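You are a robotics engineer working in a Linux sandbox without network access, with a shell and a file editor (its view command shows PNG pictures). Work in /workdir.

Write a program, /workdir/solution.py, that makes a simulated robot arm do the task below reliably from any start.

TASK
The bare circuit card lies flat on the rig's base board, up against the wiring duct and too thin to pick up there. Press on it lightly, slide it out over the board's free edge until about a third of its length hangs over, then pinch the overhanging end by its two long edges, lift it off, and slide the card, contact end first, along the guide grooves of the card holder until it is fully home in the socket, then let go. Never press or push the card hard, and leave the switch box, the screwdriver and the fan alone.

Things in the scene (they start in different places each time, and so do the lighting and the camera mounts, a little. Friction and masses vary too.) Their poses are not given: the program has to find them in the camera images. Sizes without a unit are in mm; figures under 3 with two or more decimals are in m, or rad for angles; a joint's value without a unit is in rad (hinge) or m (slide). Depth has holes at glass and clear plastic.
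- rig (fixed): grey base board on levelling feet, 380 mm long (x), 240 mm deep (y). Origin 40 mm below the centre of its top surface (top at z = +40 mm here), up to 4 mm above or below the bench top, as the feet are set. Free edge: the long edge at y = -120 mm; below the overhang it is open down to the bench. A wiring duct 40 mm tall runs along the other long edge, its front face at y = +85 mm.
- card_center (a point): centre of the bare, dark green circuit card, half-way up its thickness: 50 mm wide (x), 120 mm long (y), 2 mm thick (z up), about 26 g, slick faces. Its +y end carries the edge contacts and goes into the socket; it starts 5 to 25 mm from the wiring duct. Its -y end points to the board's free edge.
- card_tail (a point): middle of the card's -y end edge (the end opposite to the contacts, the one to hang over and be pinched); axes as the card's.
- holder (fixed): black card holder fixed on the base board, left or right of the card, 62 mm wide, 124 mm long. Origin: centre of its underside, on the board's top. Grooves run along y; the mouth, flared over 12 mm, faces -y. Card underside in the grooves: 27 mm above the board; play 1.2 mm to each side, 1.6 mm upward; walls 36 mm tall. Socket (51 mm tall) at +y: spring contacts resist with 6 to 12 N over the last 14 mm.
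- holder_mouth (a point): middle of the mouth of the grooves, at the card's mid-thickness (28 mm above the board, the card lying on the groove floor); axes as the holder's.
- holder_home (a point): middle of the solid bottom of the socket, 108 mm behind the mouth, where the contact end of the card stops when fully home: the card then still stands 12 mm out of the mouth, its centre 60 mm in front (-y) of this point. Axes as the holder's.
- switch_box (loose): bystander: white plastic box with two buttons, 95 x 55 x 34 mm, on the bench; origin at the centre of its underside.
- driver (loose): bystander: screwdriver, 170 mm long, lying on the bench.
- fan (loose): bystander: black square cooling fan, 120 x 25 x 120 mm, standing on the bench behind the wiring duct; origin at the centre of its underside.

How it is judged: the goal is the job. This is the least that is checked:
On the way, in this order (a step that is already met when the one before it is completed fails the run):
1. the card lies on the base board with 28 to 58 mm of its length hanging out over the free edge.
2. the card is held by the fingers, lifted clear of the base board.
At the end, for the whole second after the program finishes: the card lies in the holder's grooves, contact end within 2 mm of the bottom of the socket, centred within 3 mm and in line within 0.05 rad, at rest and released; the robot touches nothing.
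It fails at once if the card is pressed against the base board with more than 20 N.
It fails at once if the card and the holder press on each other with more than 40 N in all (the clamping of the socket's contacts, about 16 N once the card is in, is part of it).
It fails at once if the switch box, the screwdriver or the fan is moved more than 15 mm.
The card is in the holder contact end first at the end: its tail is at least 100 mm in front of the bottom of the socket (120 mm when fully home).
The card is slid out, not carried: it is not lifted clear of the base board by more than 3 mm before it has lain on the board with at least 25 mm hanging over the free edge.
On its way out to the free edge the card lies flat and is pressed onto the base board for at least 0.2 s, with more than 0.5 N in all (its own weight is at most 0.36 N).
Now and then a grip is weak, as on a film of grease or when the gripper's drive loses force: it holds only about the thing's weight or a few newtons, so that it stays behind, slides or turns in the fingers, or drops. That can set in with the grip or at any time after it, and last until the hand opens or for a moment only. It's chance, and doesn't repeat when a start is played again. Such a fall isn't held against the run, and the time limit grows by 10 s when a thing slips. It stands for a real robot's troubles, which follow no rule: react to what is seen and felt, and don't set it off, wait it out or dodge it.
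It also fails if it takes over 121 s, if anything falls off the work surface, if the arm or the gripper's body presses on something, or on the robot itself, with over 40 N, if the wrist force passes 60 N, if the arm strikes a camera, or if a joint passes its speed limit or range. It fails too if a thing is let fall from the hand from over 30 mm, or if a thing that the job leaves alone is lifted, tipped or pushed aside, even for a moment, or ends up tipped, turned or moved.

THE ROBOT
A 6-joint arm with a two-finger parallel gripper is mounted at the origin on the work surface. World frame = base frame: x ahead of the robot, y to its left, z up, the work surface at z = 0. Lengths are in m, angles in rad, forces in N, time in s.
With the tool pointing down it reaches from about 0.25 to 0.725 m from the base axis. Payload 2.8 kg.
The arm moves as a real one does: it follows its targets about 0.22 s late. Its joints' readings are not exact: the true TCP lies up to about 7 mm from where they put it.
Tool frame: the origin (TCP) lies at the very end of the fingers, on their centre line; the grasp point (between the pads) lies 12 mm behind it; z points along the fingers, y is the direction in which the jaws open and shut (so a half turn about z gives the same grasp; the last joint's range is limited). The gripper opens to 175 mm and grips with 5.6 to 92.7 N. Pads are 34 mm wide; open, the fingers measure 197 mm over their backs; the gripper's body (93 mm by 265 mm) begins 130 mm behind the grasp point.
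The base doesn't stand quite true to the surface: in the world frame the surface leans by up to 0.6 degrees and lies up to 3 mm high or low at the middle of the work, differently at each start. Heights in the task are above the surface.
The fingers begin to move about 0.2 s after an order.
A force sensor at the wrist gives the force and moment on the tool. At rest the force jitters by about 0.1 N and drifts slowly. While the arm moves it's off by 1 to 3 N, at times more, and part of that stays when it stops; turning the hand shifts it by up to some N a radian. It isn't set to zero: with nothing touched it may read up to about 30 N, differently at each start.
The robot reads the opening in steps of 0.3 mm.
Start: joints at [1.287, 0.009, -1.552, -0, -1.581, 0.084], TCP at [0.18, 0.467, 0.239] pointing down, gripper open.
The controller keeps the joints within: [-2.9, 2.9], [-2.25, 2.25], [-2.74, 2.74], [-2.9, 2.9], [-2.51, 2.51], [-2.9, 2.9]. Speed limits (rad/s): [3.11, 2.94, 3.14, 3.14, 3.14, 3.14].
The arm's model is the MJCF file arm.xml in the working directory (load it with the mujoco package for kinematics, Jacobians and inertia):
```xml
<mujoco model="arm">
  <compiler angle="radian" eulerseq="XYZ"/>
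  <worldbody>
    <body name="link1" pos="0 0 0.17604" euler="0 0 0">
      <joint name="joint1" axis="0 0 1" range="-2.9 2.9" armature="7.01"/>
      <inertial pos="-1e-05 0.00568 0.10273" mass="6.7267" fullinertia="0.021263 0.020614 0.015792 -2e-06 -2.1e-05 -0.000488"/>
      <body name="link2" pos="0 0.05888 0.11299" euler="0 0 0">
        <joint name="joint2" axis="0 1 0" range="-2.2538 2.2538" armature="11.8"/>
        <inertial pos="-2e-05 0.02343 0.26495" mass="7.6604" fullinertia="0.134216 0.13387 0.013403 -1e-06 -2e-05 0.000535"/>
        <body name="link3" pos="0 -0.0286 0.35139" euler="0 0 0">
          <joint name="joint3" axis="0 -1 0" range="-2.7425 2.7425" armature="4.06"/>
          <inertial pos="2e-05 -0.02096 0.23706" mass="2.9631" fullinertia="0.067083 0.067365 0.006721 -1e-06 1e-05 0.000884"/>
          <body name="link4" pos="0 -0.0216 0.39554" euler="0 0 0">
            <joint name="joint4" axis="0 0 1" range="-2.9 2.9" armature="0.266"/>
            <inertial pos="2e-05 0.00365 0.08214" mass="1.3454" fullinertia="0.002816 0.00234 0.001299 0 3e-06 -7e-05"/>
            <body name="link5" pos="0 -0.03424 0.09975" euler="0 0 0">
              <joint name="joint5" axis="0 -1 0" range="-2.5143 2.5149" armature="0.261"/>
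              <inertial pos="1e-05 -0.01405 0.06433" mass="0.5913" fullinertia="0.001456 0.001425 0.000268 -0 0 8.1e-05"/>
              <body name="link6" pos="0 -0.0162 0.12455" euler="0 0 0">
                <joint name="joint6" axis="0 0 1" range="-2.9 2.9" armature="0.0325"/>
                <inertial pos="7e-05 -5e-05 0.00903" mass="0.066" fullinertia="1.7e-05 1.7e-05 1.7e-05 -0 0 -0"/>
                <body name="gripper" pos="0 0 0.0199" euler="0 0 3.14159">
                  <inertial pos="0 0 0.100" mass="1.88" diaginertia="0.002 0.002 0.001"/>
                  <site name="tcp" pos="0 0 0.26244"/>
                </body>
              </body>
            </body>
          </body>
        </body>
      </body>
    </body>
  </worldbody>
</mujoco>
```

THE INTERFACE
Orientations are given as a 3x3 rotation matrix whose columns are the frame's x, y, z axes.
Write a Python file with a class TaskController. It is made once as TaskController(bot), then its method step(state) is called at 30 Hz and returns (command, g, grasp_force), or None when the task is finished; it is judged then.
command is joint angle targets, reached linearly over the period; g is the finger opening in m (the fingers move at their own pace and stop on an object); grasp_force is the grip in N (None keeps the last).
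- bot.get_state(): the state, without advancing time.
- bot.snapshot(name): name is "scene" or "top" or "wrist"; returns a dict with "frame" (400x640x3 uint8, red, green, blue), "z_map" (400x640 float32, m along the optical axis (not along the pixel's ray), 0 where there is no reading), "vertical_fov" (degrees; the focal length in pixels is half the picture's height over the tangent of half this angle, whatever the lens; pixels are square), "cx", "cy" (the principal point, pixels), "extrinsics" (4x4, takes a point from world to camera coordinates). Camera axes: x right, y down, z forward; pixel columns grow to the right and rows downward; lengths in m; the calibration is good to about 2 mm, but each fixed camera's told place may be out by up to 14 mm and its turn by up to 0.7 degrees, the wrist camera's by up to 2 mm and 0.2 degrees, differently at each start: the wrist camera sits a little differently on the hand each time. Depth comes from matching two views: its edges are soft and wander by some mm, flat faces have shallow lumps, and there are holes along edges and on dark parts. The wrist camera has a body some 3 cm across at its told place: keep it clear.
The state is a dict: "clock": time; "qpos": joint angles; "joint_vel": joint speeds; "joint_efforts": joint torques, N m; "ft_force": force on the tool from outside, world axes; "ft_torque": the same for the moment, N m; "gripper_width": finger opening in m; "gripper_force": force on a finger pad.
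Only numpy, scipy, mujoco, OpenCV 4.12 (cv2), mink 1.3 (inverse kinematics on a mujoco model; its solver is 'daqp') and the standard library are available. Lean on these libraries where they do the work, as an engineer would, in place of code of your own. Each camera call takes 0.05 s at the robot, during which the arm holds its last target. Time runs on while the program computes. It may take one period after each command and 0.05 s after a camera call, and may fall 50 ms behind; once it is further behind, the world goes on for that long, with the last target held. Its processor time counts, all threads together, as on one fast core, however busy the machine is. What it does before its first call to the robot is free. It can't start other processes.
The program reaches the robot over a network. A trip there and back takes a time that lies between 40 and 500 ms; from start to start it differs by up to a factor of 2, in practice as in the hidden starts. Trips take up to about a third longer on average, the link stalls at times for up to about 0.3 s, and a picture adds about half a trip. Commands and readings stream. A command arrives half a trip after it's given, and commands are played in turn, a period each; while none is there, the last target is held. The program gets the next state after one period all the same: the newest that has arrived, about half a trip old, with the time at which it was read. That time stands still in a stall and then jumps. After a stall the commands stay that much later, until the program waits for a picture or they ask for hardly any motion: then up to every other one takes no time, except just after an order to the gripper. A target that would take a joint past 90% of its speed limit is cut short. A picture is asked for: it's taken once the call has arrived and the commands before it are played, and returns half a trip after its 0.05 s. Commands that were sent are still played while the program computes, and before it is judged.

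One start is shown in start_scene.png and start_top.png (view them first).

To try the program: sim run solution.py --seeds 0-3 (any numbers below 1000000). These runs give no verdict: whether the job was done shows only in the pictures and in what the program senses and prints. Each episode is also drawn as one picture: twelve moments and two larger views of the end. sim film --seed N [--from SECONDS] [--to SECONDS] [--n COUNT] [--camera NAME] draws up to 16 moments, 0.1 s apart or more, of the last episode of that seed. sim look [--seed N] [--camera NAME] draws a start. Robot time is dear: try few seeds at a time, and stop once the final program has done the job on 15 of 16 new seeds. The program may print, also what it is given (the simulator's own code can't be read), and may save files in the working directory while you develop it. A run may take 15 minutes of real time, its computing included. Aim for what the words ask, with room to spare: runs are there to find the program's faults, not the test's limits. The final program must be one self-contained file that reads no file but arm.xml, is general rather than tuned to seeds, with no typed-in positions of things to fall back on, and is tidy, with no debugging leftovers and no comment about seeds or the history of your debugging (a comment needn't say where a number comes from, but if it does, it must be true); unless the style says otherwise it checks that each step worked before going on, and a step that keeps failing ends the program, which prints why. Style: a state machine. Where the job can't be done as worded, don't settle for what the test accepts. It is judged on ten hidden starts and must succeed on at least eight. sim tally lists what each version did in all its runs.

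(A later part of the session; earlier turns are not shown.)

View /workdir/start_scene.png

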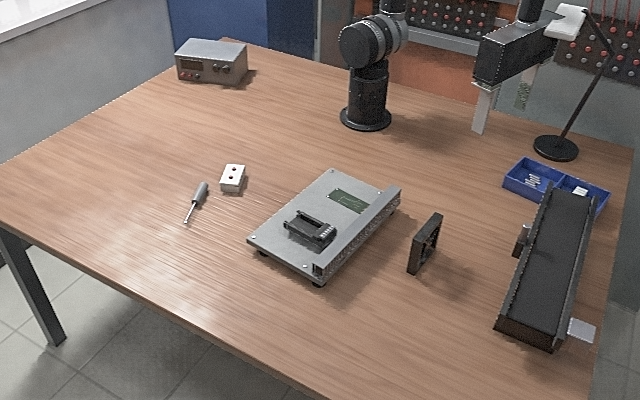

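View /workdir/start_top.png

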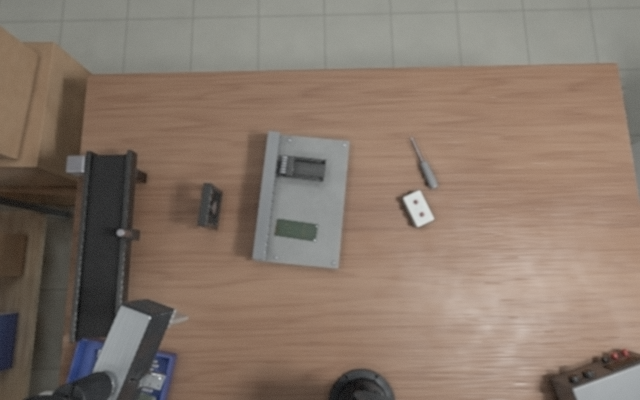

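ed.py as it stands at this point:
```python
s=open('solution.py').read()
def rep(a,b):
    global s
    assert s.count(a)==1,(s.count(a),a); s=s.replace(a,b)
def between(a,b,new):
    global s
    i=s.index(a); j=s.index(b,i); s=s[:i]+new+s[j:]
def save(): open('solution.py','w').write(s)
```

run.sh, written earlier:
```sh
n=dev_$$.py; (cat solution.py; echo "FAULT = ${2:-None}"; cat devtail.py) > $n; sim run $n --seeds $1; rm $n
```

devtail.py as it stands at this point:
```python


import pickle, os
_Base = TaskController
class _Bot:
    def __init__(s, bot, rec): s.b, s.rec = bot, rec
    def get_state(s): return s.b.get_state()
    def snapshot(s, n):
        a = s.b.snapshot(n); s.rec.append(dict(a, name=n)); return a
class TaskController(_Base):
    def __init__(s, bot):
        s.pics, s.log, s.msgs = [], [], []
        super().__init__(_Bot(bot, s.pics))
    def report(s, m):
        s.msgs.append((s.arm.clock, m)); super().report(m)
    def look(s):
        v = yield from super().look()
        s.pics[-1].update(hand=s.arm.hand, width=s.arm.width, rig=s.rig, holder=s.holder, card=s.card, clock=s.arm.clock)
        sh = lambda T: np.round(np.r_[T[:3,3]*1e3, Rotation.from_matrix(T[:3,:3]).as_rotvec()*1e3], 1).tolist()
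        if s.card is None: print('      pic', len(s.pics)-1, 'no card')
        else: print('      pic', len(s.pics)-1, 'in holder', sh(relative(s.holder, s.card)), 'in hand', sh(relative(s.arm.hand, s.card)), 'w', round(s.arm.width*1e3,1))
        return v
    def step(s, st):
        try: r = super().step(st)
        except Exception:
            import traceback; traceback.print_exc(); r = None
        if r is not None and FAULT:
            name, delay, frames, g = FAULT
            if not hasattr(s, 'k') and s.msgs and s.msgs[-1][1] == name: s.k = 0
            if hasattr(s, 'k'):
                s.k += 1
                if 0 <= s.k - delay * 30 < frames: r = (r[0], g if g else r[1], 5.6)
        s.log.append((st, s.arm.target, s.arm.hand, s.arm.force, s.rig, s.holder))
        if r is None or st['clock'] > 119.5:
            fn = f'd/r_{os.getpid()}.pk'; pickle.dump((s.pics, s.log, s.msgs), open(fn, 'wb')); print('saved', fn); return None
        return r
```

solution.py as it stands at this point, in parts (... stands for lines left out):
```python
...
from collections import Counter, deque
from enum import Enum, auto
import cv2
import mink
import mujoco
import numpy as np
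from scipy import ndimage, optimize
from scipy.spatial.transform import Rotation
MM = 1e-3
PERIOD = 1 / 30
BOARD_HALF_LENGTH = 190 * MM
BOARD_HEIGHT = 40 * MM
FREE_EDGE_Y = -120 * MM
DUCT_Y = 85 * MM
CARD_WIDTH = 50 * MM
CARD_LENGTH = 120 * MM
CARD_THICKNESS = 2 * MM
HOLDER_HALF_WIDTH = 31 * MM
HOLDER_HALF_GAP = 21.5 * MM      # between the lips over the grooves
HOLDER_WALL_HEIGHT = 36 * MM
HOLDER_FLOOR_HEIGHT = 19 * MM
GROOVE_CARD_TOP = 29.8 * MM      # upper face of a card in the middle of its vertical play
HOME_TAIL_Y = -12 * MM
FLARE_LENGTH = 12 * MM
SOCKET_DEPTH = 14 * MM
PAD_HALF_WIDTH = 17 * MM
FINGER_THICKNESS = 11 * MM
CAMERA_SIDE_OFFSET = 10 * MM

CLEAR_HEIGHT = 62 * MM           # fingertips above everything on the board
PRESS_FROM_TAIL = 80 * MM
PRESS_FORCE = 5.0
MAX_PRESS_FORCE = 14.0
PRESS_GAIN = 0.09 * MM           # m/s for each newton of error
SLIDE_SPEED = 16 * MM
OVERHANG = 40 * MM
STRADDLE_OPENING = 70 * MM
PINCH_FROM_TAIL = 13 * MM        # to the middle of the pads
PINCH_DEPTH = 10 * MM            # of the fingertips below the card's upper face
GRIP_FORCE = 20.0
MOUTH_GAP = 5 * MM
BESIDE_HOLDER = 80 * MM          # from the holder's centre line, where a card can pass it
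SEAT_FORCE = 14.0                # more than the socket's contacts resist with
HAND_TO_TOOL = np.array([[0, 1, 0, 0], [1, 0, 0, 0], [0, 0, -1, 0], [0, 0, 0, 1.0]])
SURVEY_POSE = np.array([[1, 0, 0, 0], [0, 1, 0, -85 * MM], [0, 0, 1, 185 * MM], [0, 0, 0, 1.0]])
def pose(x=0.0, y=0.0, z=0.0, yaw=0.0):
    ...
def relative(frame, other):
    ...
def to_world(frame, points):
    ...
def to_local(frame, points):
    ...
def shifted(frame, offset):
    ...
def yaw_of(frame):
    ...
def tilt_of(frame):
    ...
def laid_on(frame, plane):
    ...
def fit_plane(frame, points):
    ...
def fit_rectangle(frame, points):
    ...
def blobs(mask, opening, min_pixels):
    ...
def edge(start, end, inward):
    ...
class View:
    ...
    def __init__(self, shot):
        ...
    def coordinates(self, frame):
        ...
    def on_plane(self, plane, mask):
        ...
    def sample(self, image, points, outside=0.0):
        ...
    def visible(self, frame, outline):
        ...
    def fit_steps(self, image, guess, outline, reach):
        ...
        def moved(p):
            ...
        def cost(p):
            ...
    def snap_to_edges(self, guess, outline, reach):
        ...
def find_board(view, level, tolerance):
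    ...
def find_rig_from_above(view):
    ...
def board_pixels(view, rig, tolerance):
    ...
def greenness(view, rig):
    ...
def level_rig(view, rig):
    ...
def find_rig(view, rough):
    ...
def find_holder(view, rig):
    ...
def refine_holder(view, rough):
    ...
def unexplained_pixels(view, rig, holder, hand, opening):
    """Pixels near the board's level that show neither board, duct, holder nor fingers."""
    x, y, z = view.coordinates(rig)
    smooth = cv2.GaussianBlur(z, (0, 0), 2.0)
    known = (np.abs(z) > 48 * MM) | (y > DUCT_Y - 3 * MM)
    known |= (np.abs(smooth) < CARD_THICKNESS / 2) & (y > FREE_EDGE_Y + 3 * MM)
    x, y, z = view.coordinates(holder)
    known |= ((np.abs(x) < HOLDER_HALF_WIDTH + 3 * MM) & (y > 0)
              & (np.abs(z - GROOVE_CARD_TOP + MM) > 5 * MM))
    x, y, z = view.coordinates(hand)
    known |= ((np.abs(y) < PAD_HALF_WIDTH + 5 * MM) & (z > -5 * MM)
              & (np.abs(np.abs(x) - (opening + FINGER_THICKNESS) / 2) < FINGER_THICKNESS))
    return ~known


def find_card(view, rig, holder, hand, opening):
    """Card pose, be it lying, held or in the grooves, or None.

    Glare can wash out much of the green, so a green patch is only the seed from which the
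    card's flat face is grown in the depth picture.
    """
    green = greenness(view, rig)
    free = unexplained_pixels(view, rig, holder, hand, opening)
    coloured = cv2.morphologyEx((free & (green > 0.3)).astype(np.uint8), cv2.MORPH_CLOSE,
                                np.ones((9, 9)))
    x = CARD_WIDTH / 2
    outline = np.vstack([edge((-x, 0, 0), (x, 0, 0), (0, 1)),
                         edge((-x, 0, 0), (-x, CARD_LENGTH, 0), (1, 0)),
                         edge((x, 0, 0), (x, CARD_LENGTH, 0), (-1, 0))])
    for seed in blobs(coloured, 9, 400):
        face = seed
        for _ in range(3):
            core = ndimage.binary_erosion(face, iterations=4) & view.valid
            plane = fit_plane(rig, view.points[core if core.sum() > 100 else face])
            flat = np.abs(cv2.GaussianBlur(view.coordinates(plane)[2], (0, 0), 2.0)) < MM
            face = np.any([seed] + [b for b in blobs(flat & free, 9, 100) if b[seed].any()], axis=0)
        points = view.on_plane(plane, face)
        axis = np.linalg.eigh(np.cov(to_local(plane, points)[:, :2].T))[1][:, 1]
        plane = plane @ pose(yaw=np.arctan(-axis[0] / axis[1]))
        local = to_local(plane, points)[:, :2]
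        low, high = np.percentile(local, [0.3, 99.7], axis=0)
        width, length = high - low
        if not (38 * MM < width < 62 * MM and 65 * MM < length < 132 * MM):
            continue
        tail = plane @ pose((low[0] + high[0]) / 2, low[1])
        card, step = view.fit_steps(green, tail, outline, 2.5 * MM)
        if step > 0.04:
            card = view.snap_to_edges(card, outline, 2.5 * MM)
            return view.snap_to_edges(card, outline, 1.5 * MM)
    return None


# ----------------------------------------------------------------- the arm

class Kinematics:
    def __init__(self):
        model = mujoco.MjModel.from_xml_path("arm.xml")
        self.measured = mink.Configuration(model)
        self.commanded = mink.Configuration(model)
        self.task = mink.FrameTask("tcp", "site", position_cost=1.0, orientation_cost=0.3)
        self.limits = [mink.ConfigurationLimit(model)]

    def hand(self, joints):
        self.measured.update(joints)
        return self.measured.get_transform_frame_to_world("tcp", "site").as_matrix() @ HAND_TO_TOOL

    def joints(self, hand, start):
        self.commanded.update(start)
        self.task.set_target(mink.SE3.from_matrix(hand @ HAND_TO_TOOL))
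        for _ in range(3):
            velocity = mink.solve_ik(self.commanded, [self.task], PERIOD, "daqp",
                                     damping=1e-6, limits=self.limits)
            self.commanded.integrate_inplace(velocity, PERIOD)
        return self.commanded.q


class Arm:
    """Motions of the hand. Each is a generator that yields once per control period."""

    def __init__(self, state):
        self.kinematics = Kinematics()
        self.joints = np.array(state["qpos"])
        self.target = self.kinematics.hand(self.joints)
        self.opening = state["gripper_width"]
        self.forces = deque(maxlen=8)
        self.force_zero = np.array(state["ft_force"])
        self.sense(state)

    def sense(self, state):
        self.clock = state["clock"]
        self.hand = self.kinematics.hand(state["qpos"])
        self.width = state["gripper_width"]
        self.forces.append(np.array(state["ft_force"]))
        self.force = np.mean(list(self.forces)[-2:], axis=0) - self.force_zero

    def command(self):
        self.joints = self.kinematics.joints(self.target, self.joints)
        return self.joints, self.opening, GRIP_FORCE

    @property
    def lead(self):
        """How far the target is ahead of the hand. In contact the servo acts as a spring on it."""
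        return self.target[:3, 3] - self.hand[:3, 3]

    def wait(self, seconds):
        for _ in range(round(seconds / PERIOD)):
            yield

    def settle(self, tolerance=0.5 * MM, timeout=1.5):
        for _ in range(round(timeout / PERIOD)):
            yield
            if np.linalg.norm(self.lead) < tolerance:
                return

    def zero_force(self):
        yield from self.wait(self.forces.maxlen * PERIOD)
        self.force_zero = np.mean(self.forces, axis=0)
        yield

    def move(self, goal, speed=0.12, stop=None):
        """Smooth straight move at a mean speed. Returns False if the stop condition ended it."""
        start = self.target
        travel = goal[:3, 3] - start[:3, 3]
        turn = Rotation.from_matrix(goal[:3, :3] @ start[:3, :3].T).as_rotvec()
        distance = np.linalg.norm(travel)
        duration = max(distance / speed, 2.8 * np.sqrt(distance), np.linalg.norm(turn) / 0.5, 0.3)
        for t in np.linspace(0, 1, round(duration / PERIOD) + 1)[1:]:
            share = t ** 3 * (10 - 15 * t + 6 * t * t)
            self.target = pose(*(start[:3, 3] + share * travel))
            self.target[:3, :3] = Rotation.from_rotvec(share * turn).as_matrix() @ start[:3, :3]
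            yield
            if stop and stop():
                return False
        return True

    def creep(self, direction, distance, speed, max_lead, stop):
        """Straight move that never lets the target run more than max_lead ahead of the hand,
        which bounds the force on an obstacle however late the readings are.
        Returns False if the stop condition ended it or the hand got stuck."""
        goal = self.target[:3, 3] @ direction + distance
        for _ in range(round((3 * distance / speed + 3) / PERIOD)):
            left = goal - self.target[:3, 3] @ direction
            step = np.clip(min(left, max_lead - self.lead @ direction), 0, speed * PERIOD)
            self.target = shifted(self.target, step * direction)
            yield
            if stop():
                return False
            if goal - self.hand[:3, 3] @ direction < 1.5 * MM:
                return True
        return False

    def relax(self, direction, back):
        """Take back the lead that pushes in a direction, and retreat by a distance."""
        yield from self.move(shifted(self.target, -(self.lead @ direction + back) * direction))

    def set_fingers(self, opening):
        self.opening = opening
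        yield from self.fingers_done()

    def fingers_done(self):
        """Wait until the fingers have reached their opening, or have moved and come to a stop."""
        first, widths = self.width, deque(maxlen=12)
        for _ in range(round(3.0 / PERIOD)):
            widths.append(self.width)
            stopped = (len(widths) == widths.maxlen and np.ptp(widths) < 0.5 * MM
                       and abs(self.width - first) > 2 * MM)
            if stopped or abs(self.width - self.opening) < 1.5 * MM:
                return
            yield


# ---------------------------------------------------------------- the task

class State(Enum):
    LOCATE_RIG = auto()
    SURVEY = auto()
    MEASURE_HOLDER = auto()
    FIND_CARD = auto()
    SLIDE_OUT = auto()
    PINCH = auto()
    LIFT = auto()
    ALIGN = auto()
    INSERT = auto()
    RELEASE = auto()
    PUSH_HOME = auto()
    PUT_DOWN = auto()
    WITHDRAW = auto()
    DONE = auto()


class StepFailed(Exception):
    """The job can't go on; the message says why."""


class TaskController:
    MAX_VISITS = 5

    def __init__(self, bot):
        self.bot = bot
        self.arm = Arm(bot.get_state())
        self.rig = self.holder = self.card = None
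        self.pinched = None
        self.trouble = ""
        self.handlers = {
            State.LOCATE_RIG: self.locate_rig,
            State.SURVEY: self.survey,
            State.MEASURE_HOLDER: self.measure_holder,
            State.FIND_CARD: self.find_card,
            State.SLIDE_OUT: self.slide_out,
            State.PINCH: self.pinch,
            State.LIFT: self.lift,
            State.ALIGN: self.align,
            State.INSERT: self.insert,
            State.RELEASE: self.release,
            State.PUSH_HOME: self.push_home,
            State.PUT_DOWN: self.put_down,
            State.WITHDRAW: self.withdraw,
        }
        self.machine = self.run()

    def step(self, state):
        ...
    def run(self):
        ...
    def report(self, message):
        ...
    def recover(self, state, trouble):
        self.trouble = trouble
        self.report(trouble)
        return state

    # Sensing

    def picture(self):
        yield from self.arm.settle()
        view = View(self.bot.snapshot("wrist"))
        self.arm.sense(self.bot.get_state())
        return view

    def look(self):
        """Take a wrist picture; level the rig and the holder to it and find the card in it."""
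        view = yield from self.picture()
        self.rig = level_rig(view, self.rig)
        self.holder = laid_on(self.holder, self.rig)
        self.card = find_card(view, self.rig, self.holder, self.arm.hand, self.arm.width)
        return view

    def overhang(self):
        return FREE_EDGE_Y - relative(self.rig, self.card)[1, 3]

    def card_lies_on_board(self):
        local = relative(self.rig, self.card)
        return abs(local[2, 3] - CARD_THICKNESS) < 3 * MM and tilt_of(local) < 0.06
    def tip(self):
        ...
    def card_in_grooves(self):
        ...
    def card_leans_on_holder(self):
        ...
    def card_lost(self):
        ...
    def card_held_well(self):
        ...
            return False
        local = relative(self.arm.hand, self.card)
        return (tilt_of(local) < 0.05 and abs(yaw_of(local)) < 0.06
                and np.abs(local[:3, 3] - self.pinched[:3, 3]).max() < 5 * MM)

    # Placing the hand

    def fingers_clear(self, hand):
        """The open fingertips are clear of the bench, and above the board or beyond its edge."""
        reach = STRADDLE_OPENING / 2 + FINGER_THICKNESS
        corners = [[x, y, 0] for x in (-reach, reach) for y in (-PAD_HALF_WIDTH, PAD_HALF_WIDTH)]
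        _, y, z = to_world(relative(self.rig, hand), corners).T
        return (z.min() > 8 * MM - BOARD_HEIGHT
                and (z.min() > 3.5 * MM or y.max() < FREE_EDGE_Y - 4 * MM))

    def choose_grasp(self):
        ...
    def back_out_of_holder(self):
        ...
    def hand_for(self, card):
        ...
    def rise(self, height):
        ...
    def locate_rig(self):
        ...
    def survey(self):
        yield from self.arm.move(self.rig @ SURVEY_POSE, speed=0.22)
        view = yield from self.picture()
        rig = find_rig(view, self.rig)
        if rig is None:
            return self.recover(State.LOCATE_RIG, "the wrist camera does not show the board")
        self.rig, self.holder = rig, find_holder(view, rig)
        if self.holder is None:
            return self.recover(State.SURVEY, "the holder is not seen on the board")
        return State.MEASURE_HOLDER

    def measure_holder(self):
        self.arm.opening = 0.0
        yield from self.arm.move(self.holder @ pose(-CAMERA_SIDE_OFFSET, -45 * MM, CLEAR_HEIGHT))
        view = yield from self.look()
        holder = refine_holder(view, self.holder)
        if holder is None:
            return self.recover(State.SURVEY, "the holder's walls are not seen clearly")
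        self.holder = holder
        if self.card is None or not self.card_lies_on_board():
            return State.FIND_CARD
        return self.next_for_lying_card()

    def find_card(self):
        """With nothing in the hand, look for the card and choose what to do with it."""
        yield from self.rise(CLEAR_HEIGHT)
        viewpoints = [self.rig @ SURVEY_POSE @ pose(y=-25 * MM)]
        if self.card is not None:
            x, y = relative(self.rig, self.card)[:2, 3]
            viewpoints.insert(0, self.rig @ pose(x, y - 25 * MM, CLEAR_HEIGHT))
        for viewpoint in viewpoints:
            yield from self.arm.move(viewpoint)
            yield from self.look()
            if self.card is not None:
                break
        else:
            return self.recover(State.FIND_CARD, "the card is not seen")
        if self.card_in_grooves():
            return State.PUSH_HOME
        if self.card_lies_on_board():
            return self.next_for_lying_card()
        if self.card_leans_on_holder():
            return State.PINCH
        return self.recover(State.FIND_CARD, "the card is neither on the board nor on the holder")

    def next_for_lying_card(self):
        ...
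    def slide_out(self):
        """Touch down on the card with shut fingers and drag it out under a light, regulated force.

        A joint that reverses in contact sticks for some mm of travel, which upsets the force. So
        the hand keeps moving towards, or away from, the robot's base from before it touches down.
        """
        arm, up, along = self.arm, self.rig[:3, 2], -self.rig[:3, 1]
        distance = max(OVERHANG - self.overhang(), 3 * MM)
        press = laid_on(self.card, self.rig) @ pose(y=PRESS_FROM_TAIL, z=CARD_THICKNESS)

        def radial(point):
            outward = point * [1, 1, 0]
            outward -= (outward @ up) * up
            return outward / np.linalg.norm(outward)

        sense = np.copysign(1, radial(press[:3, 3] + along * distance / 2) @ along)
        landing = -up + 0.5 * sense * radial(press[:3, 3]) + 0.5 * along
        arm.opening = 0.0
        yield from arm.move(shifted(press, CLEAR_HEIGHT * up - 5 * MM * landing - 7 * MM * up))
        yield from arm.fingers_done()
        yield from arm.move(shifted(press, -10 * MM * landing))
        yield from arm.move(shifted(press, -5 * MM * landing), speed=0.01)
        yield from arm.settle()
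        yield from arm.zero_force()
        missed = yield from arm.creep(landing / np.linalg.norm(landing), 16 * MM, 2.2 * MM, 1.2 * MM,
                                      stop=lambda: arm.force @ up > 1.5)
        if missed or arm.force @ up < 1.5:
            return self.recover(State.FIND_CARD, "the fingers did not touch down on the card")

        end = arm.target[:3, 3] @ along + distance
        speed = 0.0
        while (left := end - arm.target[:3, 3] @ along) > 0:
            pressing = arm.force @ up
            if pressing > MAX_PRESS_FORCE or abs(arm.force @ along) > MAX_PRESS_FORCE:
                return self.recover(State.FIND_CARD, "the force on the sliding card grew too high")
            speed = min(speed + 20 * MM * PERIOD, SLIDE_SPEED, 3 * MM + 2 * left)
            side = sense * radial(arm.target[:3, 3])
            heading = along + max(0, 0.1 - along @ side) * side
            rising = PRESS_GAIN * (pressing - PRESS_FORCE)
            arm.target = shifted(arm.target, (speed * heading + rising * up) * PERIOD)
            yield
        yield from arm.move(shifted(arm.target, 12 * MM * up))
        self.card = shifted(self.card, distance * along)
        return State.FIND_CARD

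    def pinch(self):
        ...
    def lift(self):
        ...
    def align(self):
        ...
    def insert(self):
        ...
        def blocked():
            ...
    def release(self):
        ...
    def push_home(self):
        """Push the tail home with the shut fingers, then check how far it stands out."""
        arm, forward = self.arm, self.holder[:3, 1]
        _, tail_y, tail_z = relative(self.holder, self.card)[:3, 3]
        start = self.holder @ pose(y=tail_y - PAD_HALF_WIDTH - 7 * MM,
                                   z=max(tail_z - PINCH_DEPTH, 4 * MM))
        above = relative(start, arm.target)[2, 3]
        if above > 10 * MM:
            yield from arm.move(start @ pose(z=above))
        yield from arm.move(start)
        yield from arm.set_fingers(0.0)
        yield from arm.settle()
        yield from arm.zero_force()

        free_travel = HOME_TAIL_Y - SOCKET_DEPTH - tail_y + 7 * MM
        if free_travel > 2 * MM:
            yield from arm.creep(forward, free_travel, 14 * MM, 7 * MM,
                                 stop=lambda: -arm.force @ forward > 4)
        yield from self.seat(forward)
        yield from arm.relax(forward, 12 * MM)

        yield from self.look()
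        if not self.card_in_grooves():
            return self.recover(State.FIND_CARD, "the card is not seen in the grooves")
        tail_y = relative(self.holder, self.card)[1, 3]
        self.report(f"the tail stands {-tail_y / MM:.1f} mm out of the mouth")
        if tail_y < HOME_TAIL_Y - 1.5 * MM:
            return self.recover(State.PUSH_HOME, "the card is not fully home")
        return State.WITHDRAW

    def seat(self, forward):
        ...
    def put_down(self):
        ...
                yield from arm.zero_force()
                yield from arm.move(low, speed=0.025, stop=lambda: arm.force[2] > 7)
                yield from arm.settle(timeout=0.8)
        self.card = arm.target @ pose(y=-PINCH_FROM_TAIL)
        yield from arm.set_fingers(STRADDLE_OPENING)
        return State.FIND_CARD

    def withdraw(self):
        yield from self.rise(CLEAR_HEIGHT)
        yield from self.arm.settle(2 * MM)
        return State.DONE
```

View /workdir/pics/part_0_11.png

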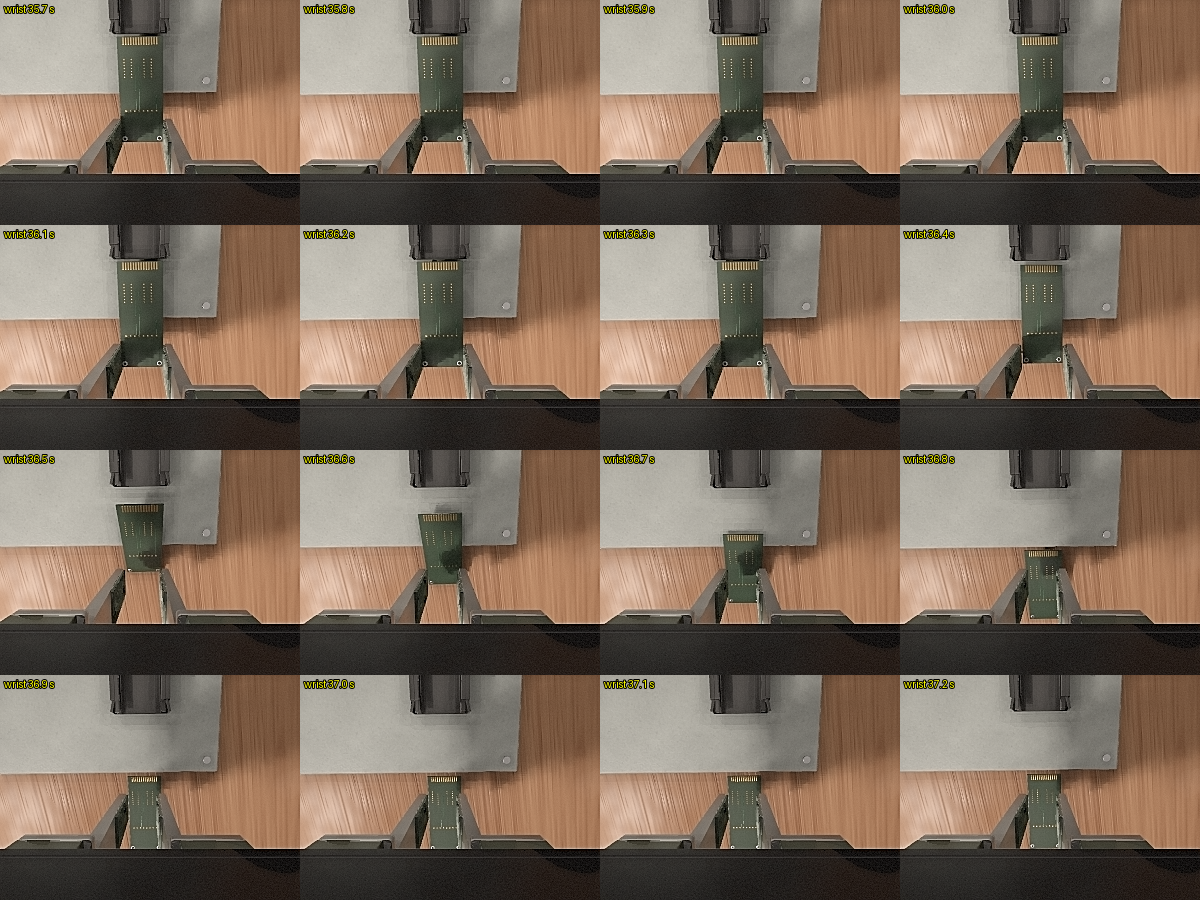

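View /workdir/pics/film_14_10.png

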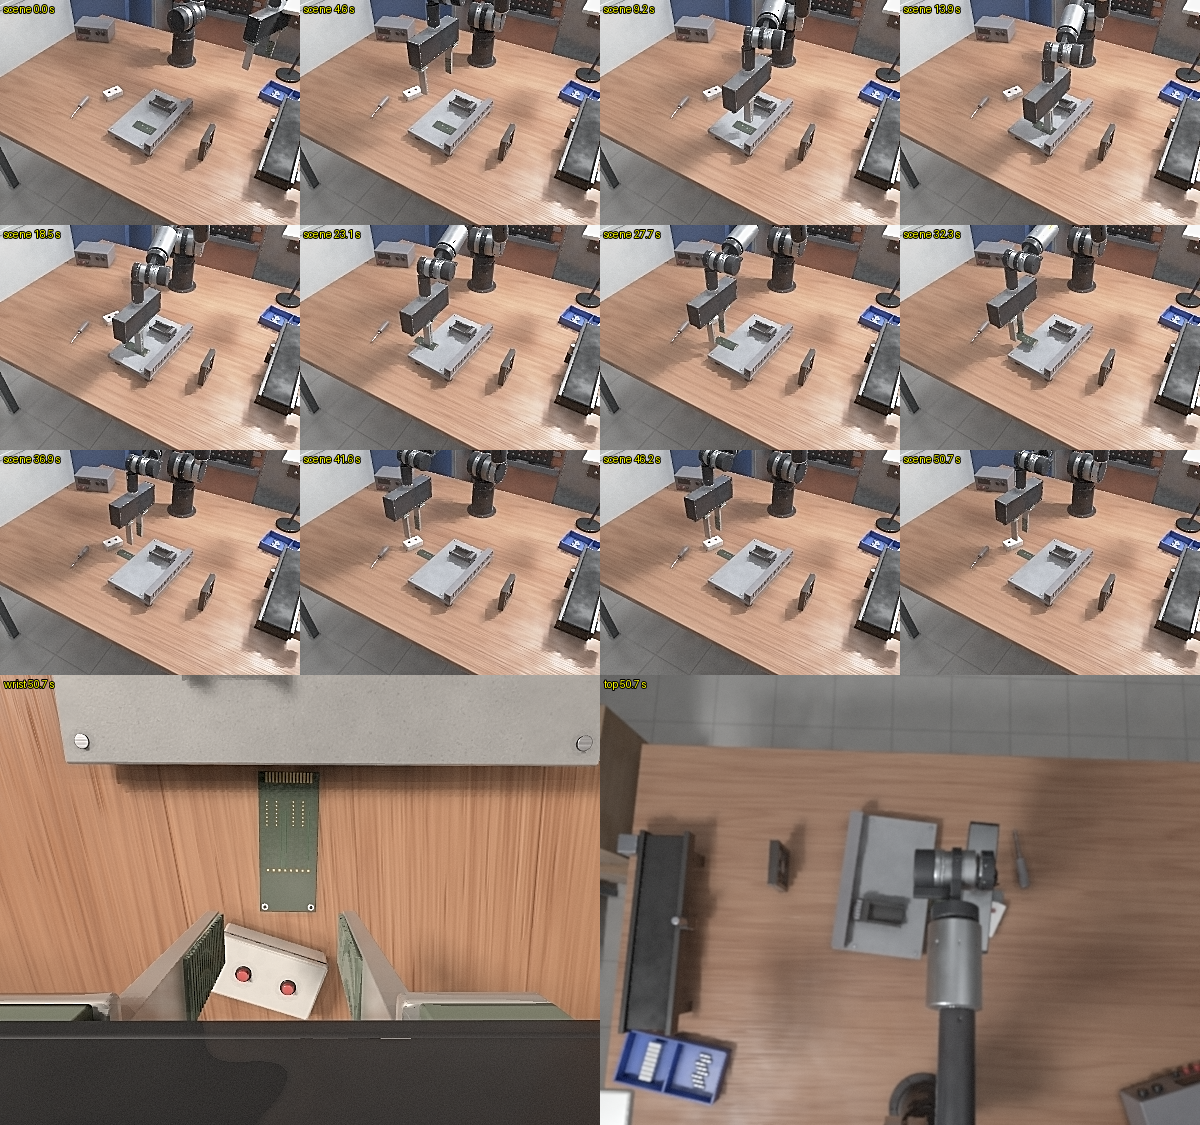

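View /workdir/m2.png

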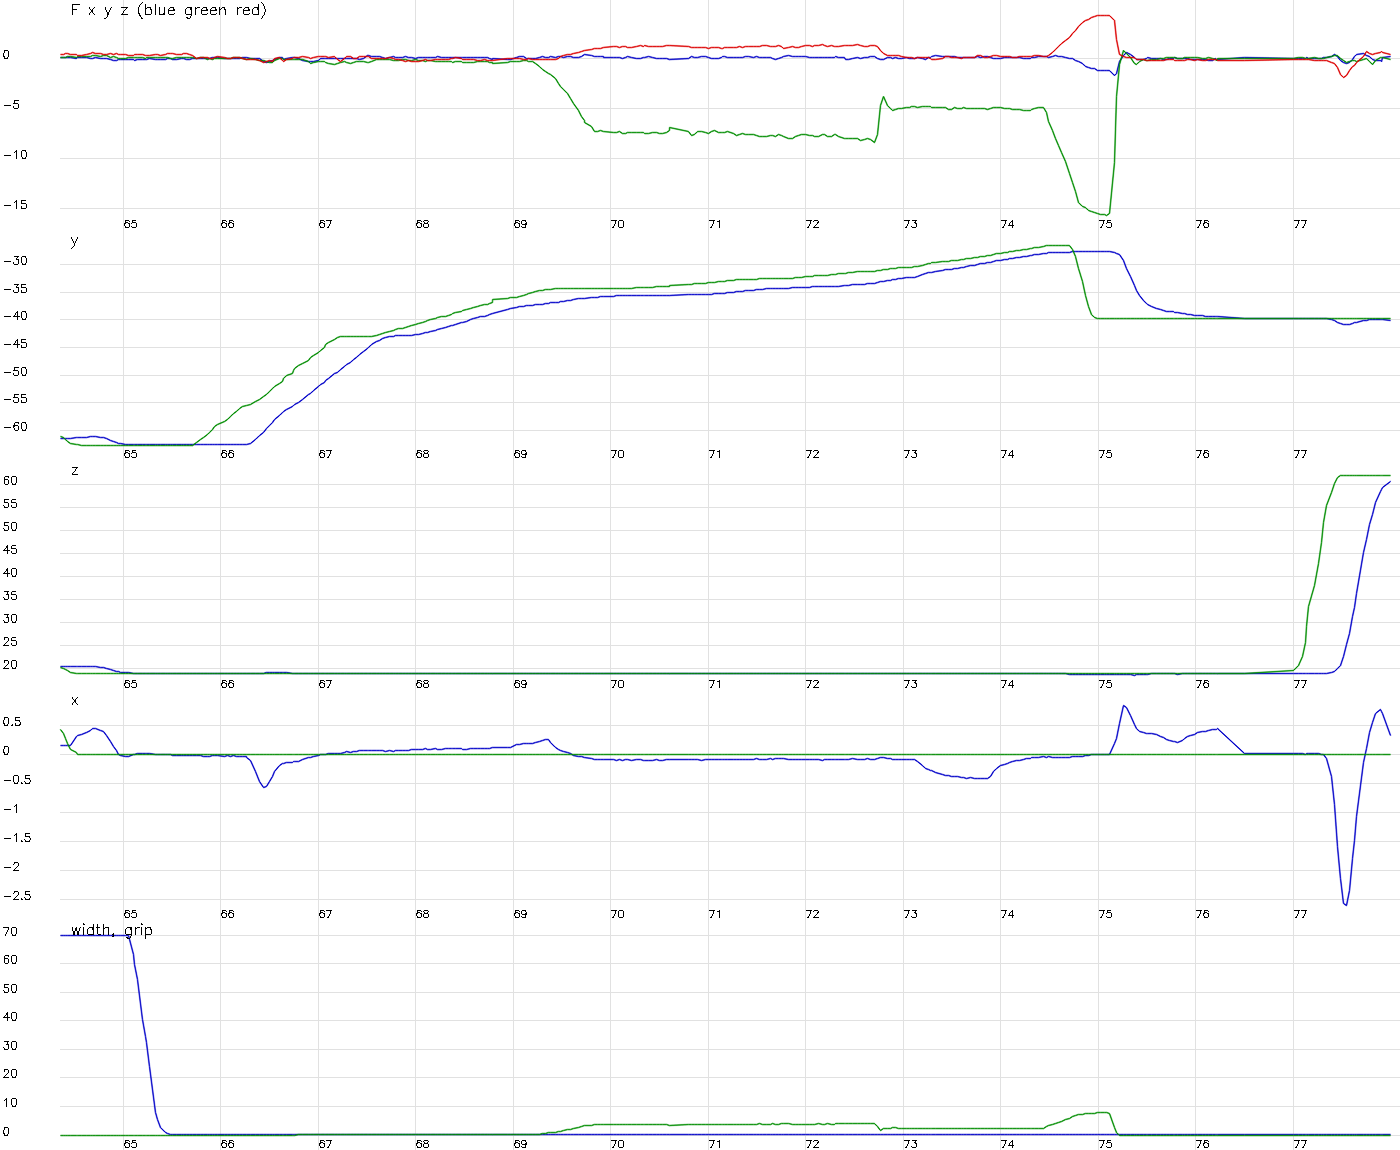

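```bash
cd /workdir; python - <<'E'
from ed import *
rep("known = (np.abs(z) > 48 * MM) | (y > DUCT_Y - 3 * MM)","known = (z > 48 * MM) | (z < -BOARD_HEIGHT - 12 * MM) | (y > DUCT_Y - 3 * MM)")
rep("SOCKET_DEPTH = 14 * MM\n","SOCKET_DEPTH = 14 * MM\nCONTACT_TRAVEL = 8.7 * MM        # from where the socket's contacts are first felt to its bottom\n")
rep("    PUT_DOWN = auto()\n","    PUT_DOWN = auto()\n    RETRIEVE = auto()\n")
rep("            State.WITHDRAW: self.withdraw,\n","            State.RETRIEVE: self.retrieve,\n            State.WITHDRAW: self.withdraw,\n")
rep("MAX_VISITS = 5","MAX_VISITS = 6")
rep("self.rig = self.holder = self.card = None\n        self.pinched = None\n","self.rig = self.holder = self.card = None\n        self.view = None\n        self.pinched = None      # the card's pose in the hand when it was pinched\n")
between("    def picture(self)","    def overhang",'''    def take_picture(self):
        yield from self.arm.settle()
        self.view = View(self.bot.snapshot("wrist"))
        self.arm.sense(self.bot.get_state())

    def look(self):
        """Take a wrist picture, level the rig to it and find the card in it.

        The joints' errors vary over the board, so the holder is levelled only from close by.
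        """
        yield from self.take_picture()
        self.rig = level_rig(self.view, self.rig)
        if abs(relative(self.holder, self.arm.hand)[0, 3]) < BESIDE_HOLDER:
            self.holder = laid_on(self.holder, self.rig)
        self.card = find_card(self.view, self.rig, self.holder, self.arm.hand, self.arm.width)

''')
rep('''        view = yield from self.picture()
        rig = find_rig(view, self.rig)''','''        yield from self.take_picture()
        rig = find_rig(self.view, self.rig)''')
rep("rig, find_holder(view, rig)","rig, find_holder(self.view, rig)")
rep('''        view = yield from self.look()
        holder = refine_holder(view, self.holder)''','''        yield from self.look()
        holder = refine_holder(self.view, self.holder)''')
between("        viewpoints = [self.rig @ SURVEY","        if self.card_in_grooves():\n            return State.PUSH_HOME",'''        for _ in range(3):
            yield from self.arm.move(self.viewpoint())
            yield from self.look()
            off_view = np.linalg.norm(relative(self.arm.target, self.viewpoint())[:3, 3])
            if self.card is not None and off_view < 25 * MM:
                break
        if self.card is None:
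            return self.recover(State.FIND_CARD, "the card is not seen")
''')
rep('''        return self.recover(State.FIND_CARD, "the card is neither on the board nor on the holder")
''','''        if relative(self.rig, self.card)[2, 3] < -BOARD_HEIGHT / 2:
            return self.recover(State.RETRIEVE, "the card has fallen onto the bench")
        return self.recover(State.FIND_CARD, "the card lies where it can't be pinched")
''')
rep('''    def fingers_clear(self''','''    def viewpoint(self):
        """Behind the card's tail, with the board in sight; high over the rig if the card is lost."""
        if self.card is None:
            return self.rig @ SURVEY_POSE @ pose(y=-40 * MM)
        x, y = relative(self.rig, self.card)[:2, 3]
        return self.rig @ pose(x, max(y - 25 * MM, FREE_EDGE_Y - 85 * MM), CLEAR_HEIGHT)

    def roomy_side(self):
        """+1 or -1: the side of the holder that faces the middle of the board."""
        return -np.copysign(1, relative(self.rig, self.holder)[0, 3])

    def fingers_clear(self''')
rep('''        yield from arm.move(shifted(press, -5 * MM * landing), speed=0.01)
        yield from arm.settle()
        yield from arm.zero_force()
        missed = yield from arm.creep(landing / np.linalg.norm(landing), 16 * MM, 2.2 * MM, 1.2 * MM,
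                                      stop=lambda: arm.force @ up > 1.5)
        if missed or arm.force @ up < 1.5:
''','''        yield from arm.move(shifted(press, -5 * MM * landing), speed=0.01)
        if not (yield from arm.touch_down(landing / np.linalg.norm(landing), 16 * MM)):
''')
rep('''    def relax(self''','''    def touch_down(self, direction, distance):
        """Creep downwards until something is felt. Returns whether anything was."""
        def touched():
            return self.force[2] > 1.5

        yield from self.settle()
        yield from self.zero_force()
        yield from self.creep(direction, distance, 2.2 * MM, 1.2 * MM, touched)
        return touched()

    def relax(self''')
rep("yield from self.seat(forward)","yield from self.seat(forward, min(HOME_TAIL_Y - tail_y, CONTACT_TRAVEL))")
between("    def seat(","    def withdraw",'''    def seat(self, forward, travel):
        """Push through the socket's contacts on a short lead, and meet its bottom at a crawl.

        The contacts resist most while they spread, then evenly; near the expected end of the
        travel, a rise above that even resistance is the bottom.
        """
        arm, places = self.arm, deque(maxlen=12)
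        bottom, touched = HOME_TAIL_Y, False
        extra_lead, limit = 0.0, SEAT_FORCE
        for _ in range(round(20 / PERIOD)):
            resistance, lead = -arm.force @ forward, arm.lead @ forward
            place = relative(self.holder, arm.hand)[1, 3] + PAD_HALF_WIDTH
            places.append(place)
            if resistance > 2.5 and not touched:
                bottom, touched = place + travel, True
            if touched and place > bottom - 3.2 * MM:
                limit = min(limit, max(resistance + 2.5, 8.5))
            if resistance > limit or place > HOME_TAIL_Y + 9 * MM:
                return
            stuck = len(places) == places.maxlen and place - places[0] < 0.5 * MM
            extra_lead = max(0, extra_lead + (1.0 if stuck else -0.5) * MM * PERIOD)
            max_lead = (1.5 if touched else 2.5) * MM + extra_lead
            speed = (0.9 if place + lead > bottom - 1.5 * MM else 5) * MM
            arm.target = shifted(arm.target, np.clip(max_lead - lead, 0, speed * PERIOD) * forward)
            yield

    def put_down(self):
        """After a slip, lay the card back over the free edge and let go, to pinch it afresh."""
        arm = self.arm
        if self.card is None:
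            self.card = arm.hand @ self.pinched
        if not self.card_lost() and not self.card_lies_on_board():
            tail = relative(arm.hand, self.card)[:3, 3]
            yield from self.back_out_of_holder()
            x = relative(self.holder, arm.target)[0, 3]
            if abs(x) < BESIDE_HOLDER:
                aside = (self.roomy_side() * BESIDE_HOLDER - x) * self.holder[:3, 0]
                yield from arm.move(shifted(arm.target, aside), speed=0.06, stop=self.card_lost)
            x, _, z = relative(self.rig, arm.target)[:3, 3]
            place = self.rig @ pose(x, FREE_EDGE_Y - OVERHANG - tail[1])
            low = place @ pose(z=CARD_THICKNESS + MM - min(tail[2], PINCH_DEPTH))
            if not self.fingers_clear(low):
                low = place @ pose(z=4 * MM)
            if not self.card_lost():
                yield from arm.move(place @ pose(z=z), speed=0.05)
                yield from arm.zero_force()
                yield from arm.move(low, speed=0.025, stop=lambda: arm.force[2] > 7)
                yield from arm.settle(timeout=0.8)
        self.card = arm.target @ self.pinched
        yield from arm.set_fingers(STRADDLE_OPENING)
        return State.FIND_CARD

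    def retrieve(self):
        """Pinch a fallen card by its middle with the fingertips and lay it back over the free edge."""
        arm, up = self.arm, self.rig[:3, 2]
        in_card = pose(y=CARD_LENGTH / 2, z=-CARD_THICKNESS)
        grasp = self.card @ in_card
        x, y, z = self.view.coordinates(grasp)
        in_the_way = ((np.abs(x) < STRADDLE_OPENING / 2 + FINGER_THICKNESS + 5 * MM)
                      & (np.abs(y) < PAD_HALF_WIDTH + 5 * MM) & (z > 8 * MM) & (z < 55 * MM))
        if in_the_way.sum() > 40:
            raise StepFailed("there is no room for the fingers beside the fallen card")
        arm.opening = STRADDLE_OPENING
        yield from arm.move(grasp @ pose(z=BOARD_HEIGHT + 30 * MM))
        yield from arm.move(grasp @ pose(z=10 * MM), speed=0.08)
        yield from arm.move(grasp @ pose(z=5 * MM), speed=0.01)
        if (yield from arm.touch_down(-grasp[:3, 2], 11 * MM)):
            yield from arm.relax(-grasp[:3, 2], 0)
        yield from arm.set_fingers(CARD_WIDTH - 15 * MM)
        if abs(arm.width - CARD_WIDTH) > 4 * MM:
            yield from arm.set_fingers(STRADDLE_OPENING)
            return self.recover(State.FIND_CARD, "the fingers did not close on the fallen card")

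        corners = [[side * CARD_WIDTH / 2, CARD_LENGTH, 0] for side in (-1, 1)]
        _, y, z = to_world(relative(self.rig, self.card), corners).T
        under_board = max(0, y.max() - FREE_EDGE_Y + 4 * MM) if z.max() < 0 else 0
        x = relative(self.rig, self.holder)[0, 3] + self.roomy_side() * BESIDE_HOLDER
        laid = self.rig @ pose(x, FREE_EDGE_Y - OVERHANG, CARD_THICKNESS)
        out = shifted(arm.target, 3 * MM * up - under_board * self.rig[:3, 1])
        over = shifted(out, (14 * MM - relative(self.rig, out)[2, 3]) * up)
        for waypoint in (out, over, laid @ in_card @ pose(z=14 * MM), laid @ in_card @ pose(z=5 * MM)):
            if not (yield from arm.move(waypoint, speed=0.06, stop=self.card_lost)):
                yield from arm.set_fingers(STRADDLE_OPENING)
                return self.recover(State.FIND_CARD, "the fallen card slipped from the fingertips")
        if (yield from arm.touch_down(-up, 10 * MM)):
            yield from arm.relax(-up, 0)
        yield from arm.set_fingers(STRADDLE_OPENING)
        self.card = laid
        return State.FIND_CARD

''')
save()
t=open('devtail.py').read().replace("v = yield from super().look()","yield from super().look()").replace("        return v\n","")
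open('devtail.py','w').write(t)
E
sh run.sh 10 "('ALIGN',1.5,20,0.055)"; sh run.sh 11 "('INSERT',0.4,3,0.052)"
```

```text
seed 10: ran (89.1 s, 1.12 s of it while the program computed)
  peaks (forces smoothed over 0.04 s; joint_speed as a share of its limit): {'wrist_N': 34.21, 'joint_speed': 0.34}
  printed:
       0.0 s  LOCATE_RIG
       0.4 s  SURVEY
       4.4 s  MEASURE_HOLDER
          pic 2 in holder [170.0, 16.1, 2.0, -0.4, -0.9, 44.7] in hand [180.0, 61.1, -59.1, -0.7, -1.0, 44.7] w 0.3
       6.9 s  the card's overhang is -76 mm
       6.9 s  SLIDE_OUT
      23.1 s  FIND_CARD
          pic 3 in holder [167.5, -100.0, 0.4, -1.2, -1.1, 50.2] in hand [-1.0, 25.3, -61.5, -1.5, -0.9, 29.4] w 0.3
      26.1 s  the card's overhang is 40 mm
      26.1 s  PINCH
      30.4 s  LIFT
          pic 4 in holder [165.4, -99.4, 28.2, -1.7, 1.4, 35.6] in hand [-2.0, -12.4, 9.8, 0.8, 1.2, -14.5] w 49.6
      32.2 s  ALIGN
          pic 5 in holder [49.4, -175.5, -41.0, 2.5, 0.7, 3.9] in hand [46.5, -63.6, -61.0, 1.4, 2.3, -10.7] w 34.9
      35.6 s  the card has slipped in the fingers
      35.6 s  PUT_DOWN
      36.5 s  FIND_CARD
          pic 6 in holder [49.6, -189.7, -40.9, 2.2, 0.0, 2.3] in hand [46.2, -41.9, -102.9, 1.4, -0.2, -18.4] w 70.1
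          pic 7 in holder [49.6, -189.2, -40.8, 1.5, 2.5, 3.2] in hand [0.1, -41.3, -103.4, 2.9, 2.6, -17.5] w 70.1
      40.9 s  the card has fallen onto the bench
      40.9 s  RETRIEVE
      48.0 s  the fallen card slipped from the fingertips
      48.0 s  FIND_CARD
          pic 8 in holder [47.7, -189.0, -41.0, 2.0, -0.4, -2.7] in hand [-1.7, -41.2, -102.7, 0.3, -0.5, -23.5] w 70.1
      50.6 s  the card has fallen onto the bench
      50.6 s  RETRIEVE
      58.2 s  the fallen card slipped from the fingertips
      58.2 s  FIND_CARD
          pic 9 in holder [47.8, -189.0, -40.7, -0.4, -2.4, 0.8] in hand [0.0, -41.1, -103.0, 1.0, -2.7, -20.0] w 70.1
      60.6 s  the card has fallen onto the bench
      60.6 s  RETRIEVE
      68.1 s  the fallen card slipped from the fingertips
      68.1 s  FIND_CARD
          pic 10 in holder [47.0, -189.0, -41.0, 2.8, -3.6, 3.9] in hand [-0.9, -41.3, -103.1, 1.8, -3.2, -17.1] w 70.1
      70.2 s  the card has fallen onto the bench
      70.2 s  RETRIEVE
      77.8 s  the fallen card slipped from the fingertips
      77.8 s  FIND_CARD
          pic 11 in holder [46.3, -189.0, -41.0, 1.5, -0.7, 9.5] in hand [-0.7, -41.0, -103.0, 1.6, -0.6, -11.3] w 70.1
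      80.2 s  the card has fallen onto the bench
      80.2 s  RETRIEVE
      87.5 s  the fallen card slipped from the fingertips
      87.5 s  giving up: FIND_CARD was tried 6 times; the fallen card slipped from the fingertips
    saved d/r_18532.pk
seed 10 drawn, picture: /workdir/pics/film_17_10.png
1 run
seed 11: ran (92.69 s, 1.25 s of it while the program computed)
  peaks (forces smoothed over 0.04 s; joint_speed as a share of its limit): {'wrist_N': 34.59, 'joint_speed': 0.34}
  printed:
       0.0 s  LOCATE_RIG
       0.3 s  SURVEY
       4.0 s  MEASURE_HOLDER
          pic 2 in holder [-190.8, 7.9, 2.0, -0.2, -2.9, -27.6] in hand [-180.8, 52.9, -61.5, -1.2, -3.3, -27.6] w 0.3
       6.6 s  the card's overhang is -78 mm
       6.6 s  SLIDE_OUT
      21.3 s  FIND_CARD
          pic 3 in holder [-187.7, -111.5, 4.1, 0.9, -1.6, -45.5] in hand [-1.1, 23.2, -57.9, 0.8, -1.7, -46.0] w 0.3
      24.2 s  the card's overhang is 42 mm
      24.2 s  PINCH
      28.4 s  LIFT
          pic 4 in holder [-186.6, -110.9, 31.5, -1.1, -0.0, -29.9] in hand [1.0, -12.3, 9.6, -0.0, -0.2, 15.8] w 49.6
      30.2 s  ALIGN
          pic 5 in holder [0.1, -125.0, 30.2, 1.4, 0.2, 0.8] in hand [1.1, -12.3, 9.8, -0.4, -0.1, 16.6] w 49.6
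      33.7 s  INSERT
          pic 6 in holder [1.7, -198.5, -38.7, 0.3, 0.9, 15.8] in hand [4.1, -82.2, -59.1, -0.4, -0.4, 31.6] w 34.9
      36.5 s  the card did not enter the grooves
      36.5 s  PUT_DOWN
      37.4 s  FIND_CARD
          pic 7 in holder [2.6, -198.5, -38.9, 1.2, 1.4, 22.5] in hand [3.8, -44.2, -100.7, 0.4, 1.1, 21.8] w 70.1
      39.4 s  the card has fallen onto the bench
      39.4 s  RETRIEVE
      47.7 s  the fallen card slipped from the fingertips
      47.7 s  FIND_CARD
          pic 8 in holder [4.1, -198.3, -38.6, -0.4, 0.4, 25.8] in hand [1.6, -43.7, -100.8, 0.5, 0.3, 25.4] w 70.1
      50.3 s  the card has fallen onto the bench
      50.3 s  RETRIEVE
      58.7 s  the fallen card slipped from the fingertips
      58.7 s  FIND_CARD
          pic 9 in holder [5.5, -198.4, -38.9, 0.9, 0.4, 30.8] in hand [1.4, -43.9, -100.7, -0.2, 0.5, 30.4] w 70.1
      61.4 s  the card has fallen onto the bench
      61.4 s  RETRIEVE
      69.6 s  the fallen card slipped from the fingertips
      69.6 s  FIND_CARD
          pic 10 in holder [6.7, -198.3, -38.7, 0.7, 1.5, 36.2] in hand [1.3, -44.1, -100.7, 0.6, 1.4, 36.0] w 70.1
      72.1 s  the card has fallen onto the bench
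      72.1 s  RETRIEVE
      80.3 s  the fallen card slipped from the fingertips
      80.3 s  FIND_CARD
          pic 11 in holder [8.6, -198.1, -38.7, -1.3, 2.8, 43.3] in hand [2.0, -43.8, -100.6, -2.2, 2.4, 43.0] w 70.1
      82.9 s  the card has fallen onto the bench
      82.9 s  RETRIEVE
      91.1 s  the fallen card slipped from the fingertips
      91.1 s  giving up: FIND_CARD was tried 6 times; the fallen card slipped from the fingertips
    saved d/r_19555.pk
seed 11 drawn, picture: /workdir/pics/film_18_11.png
1 run
```

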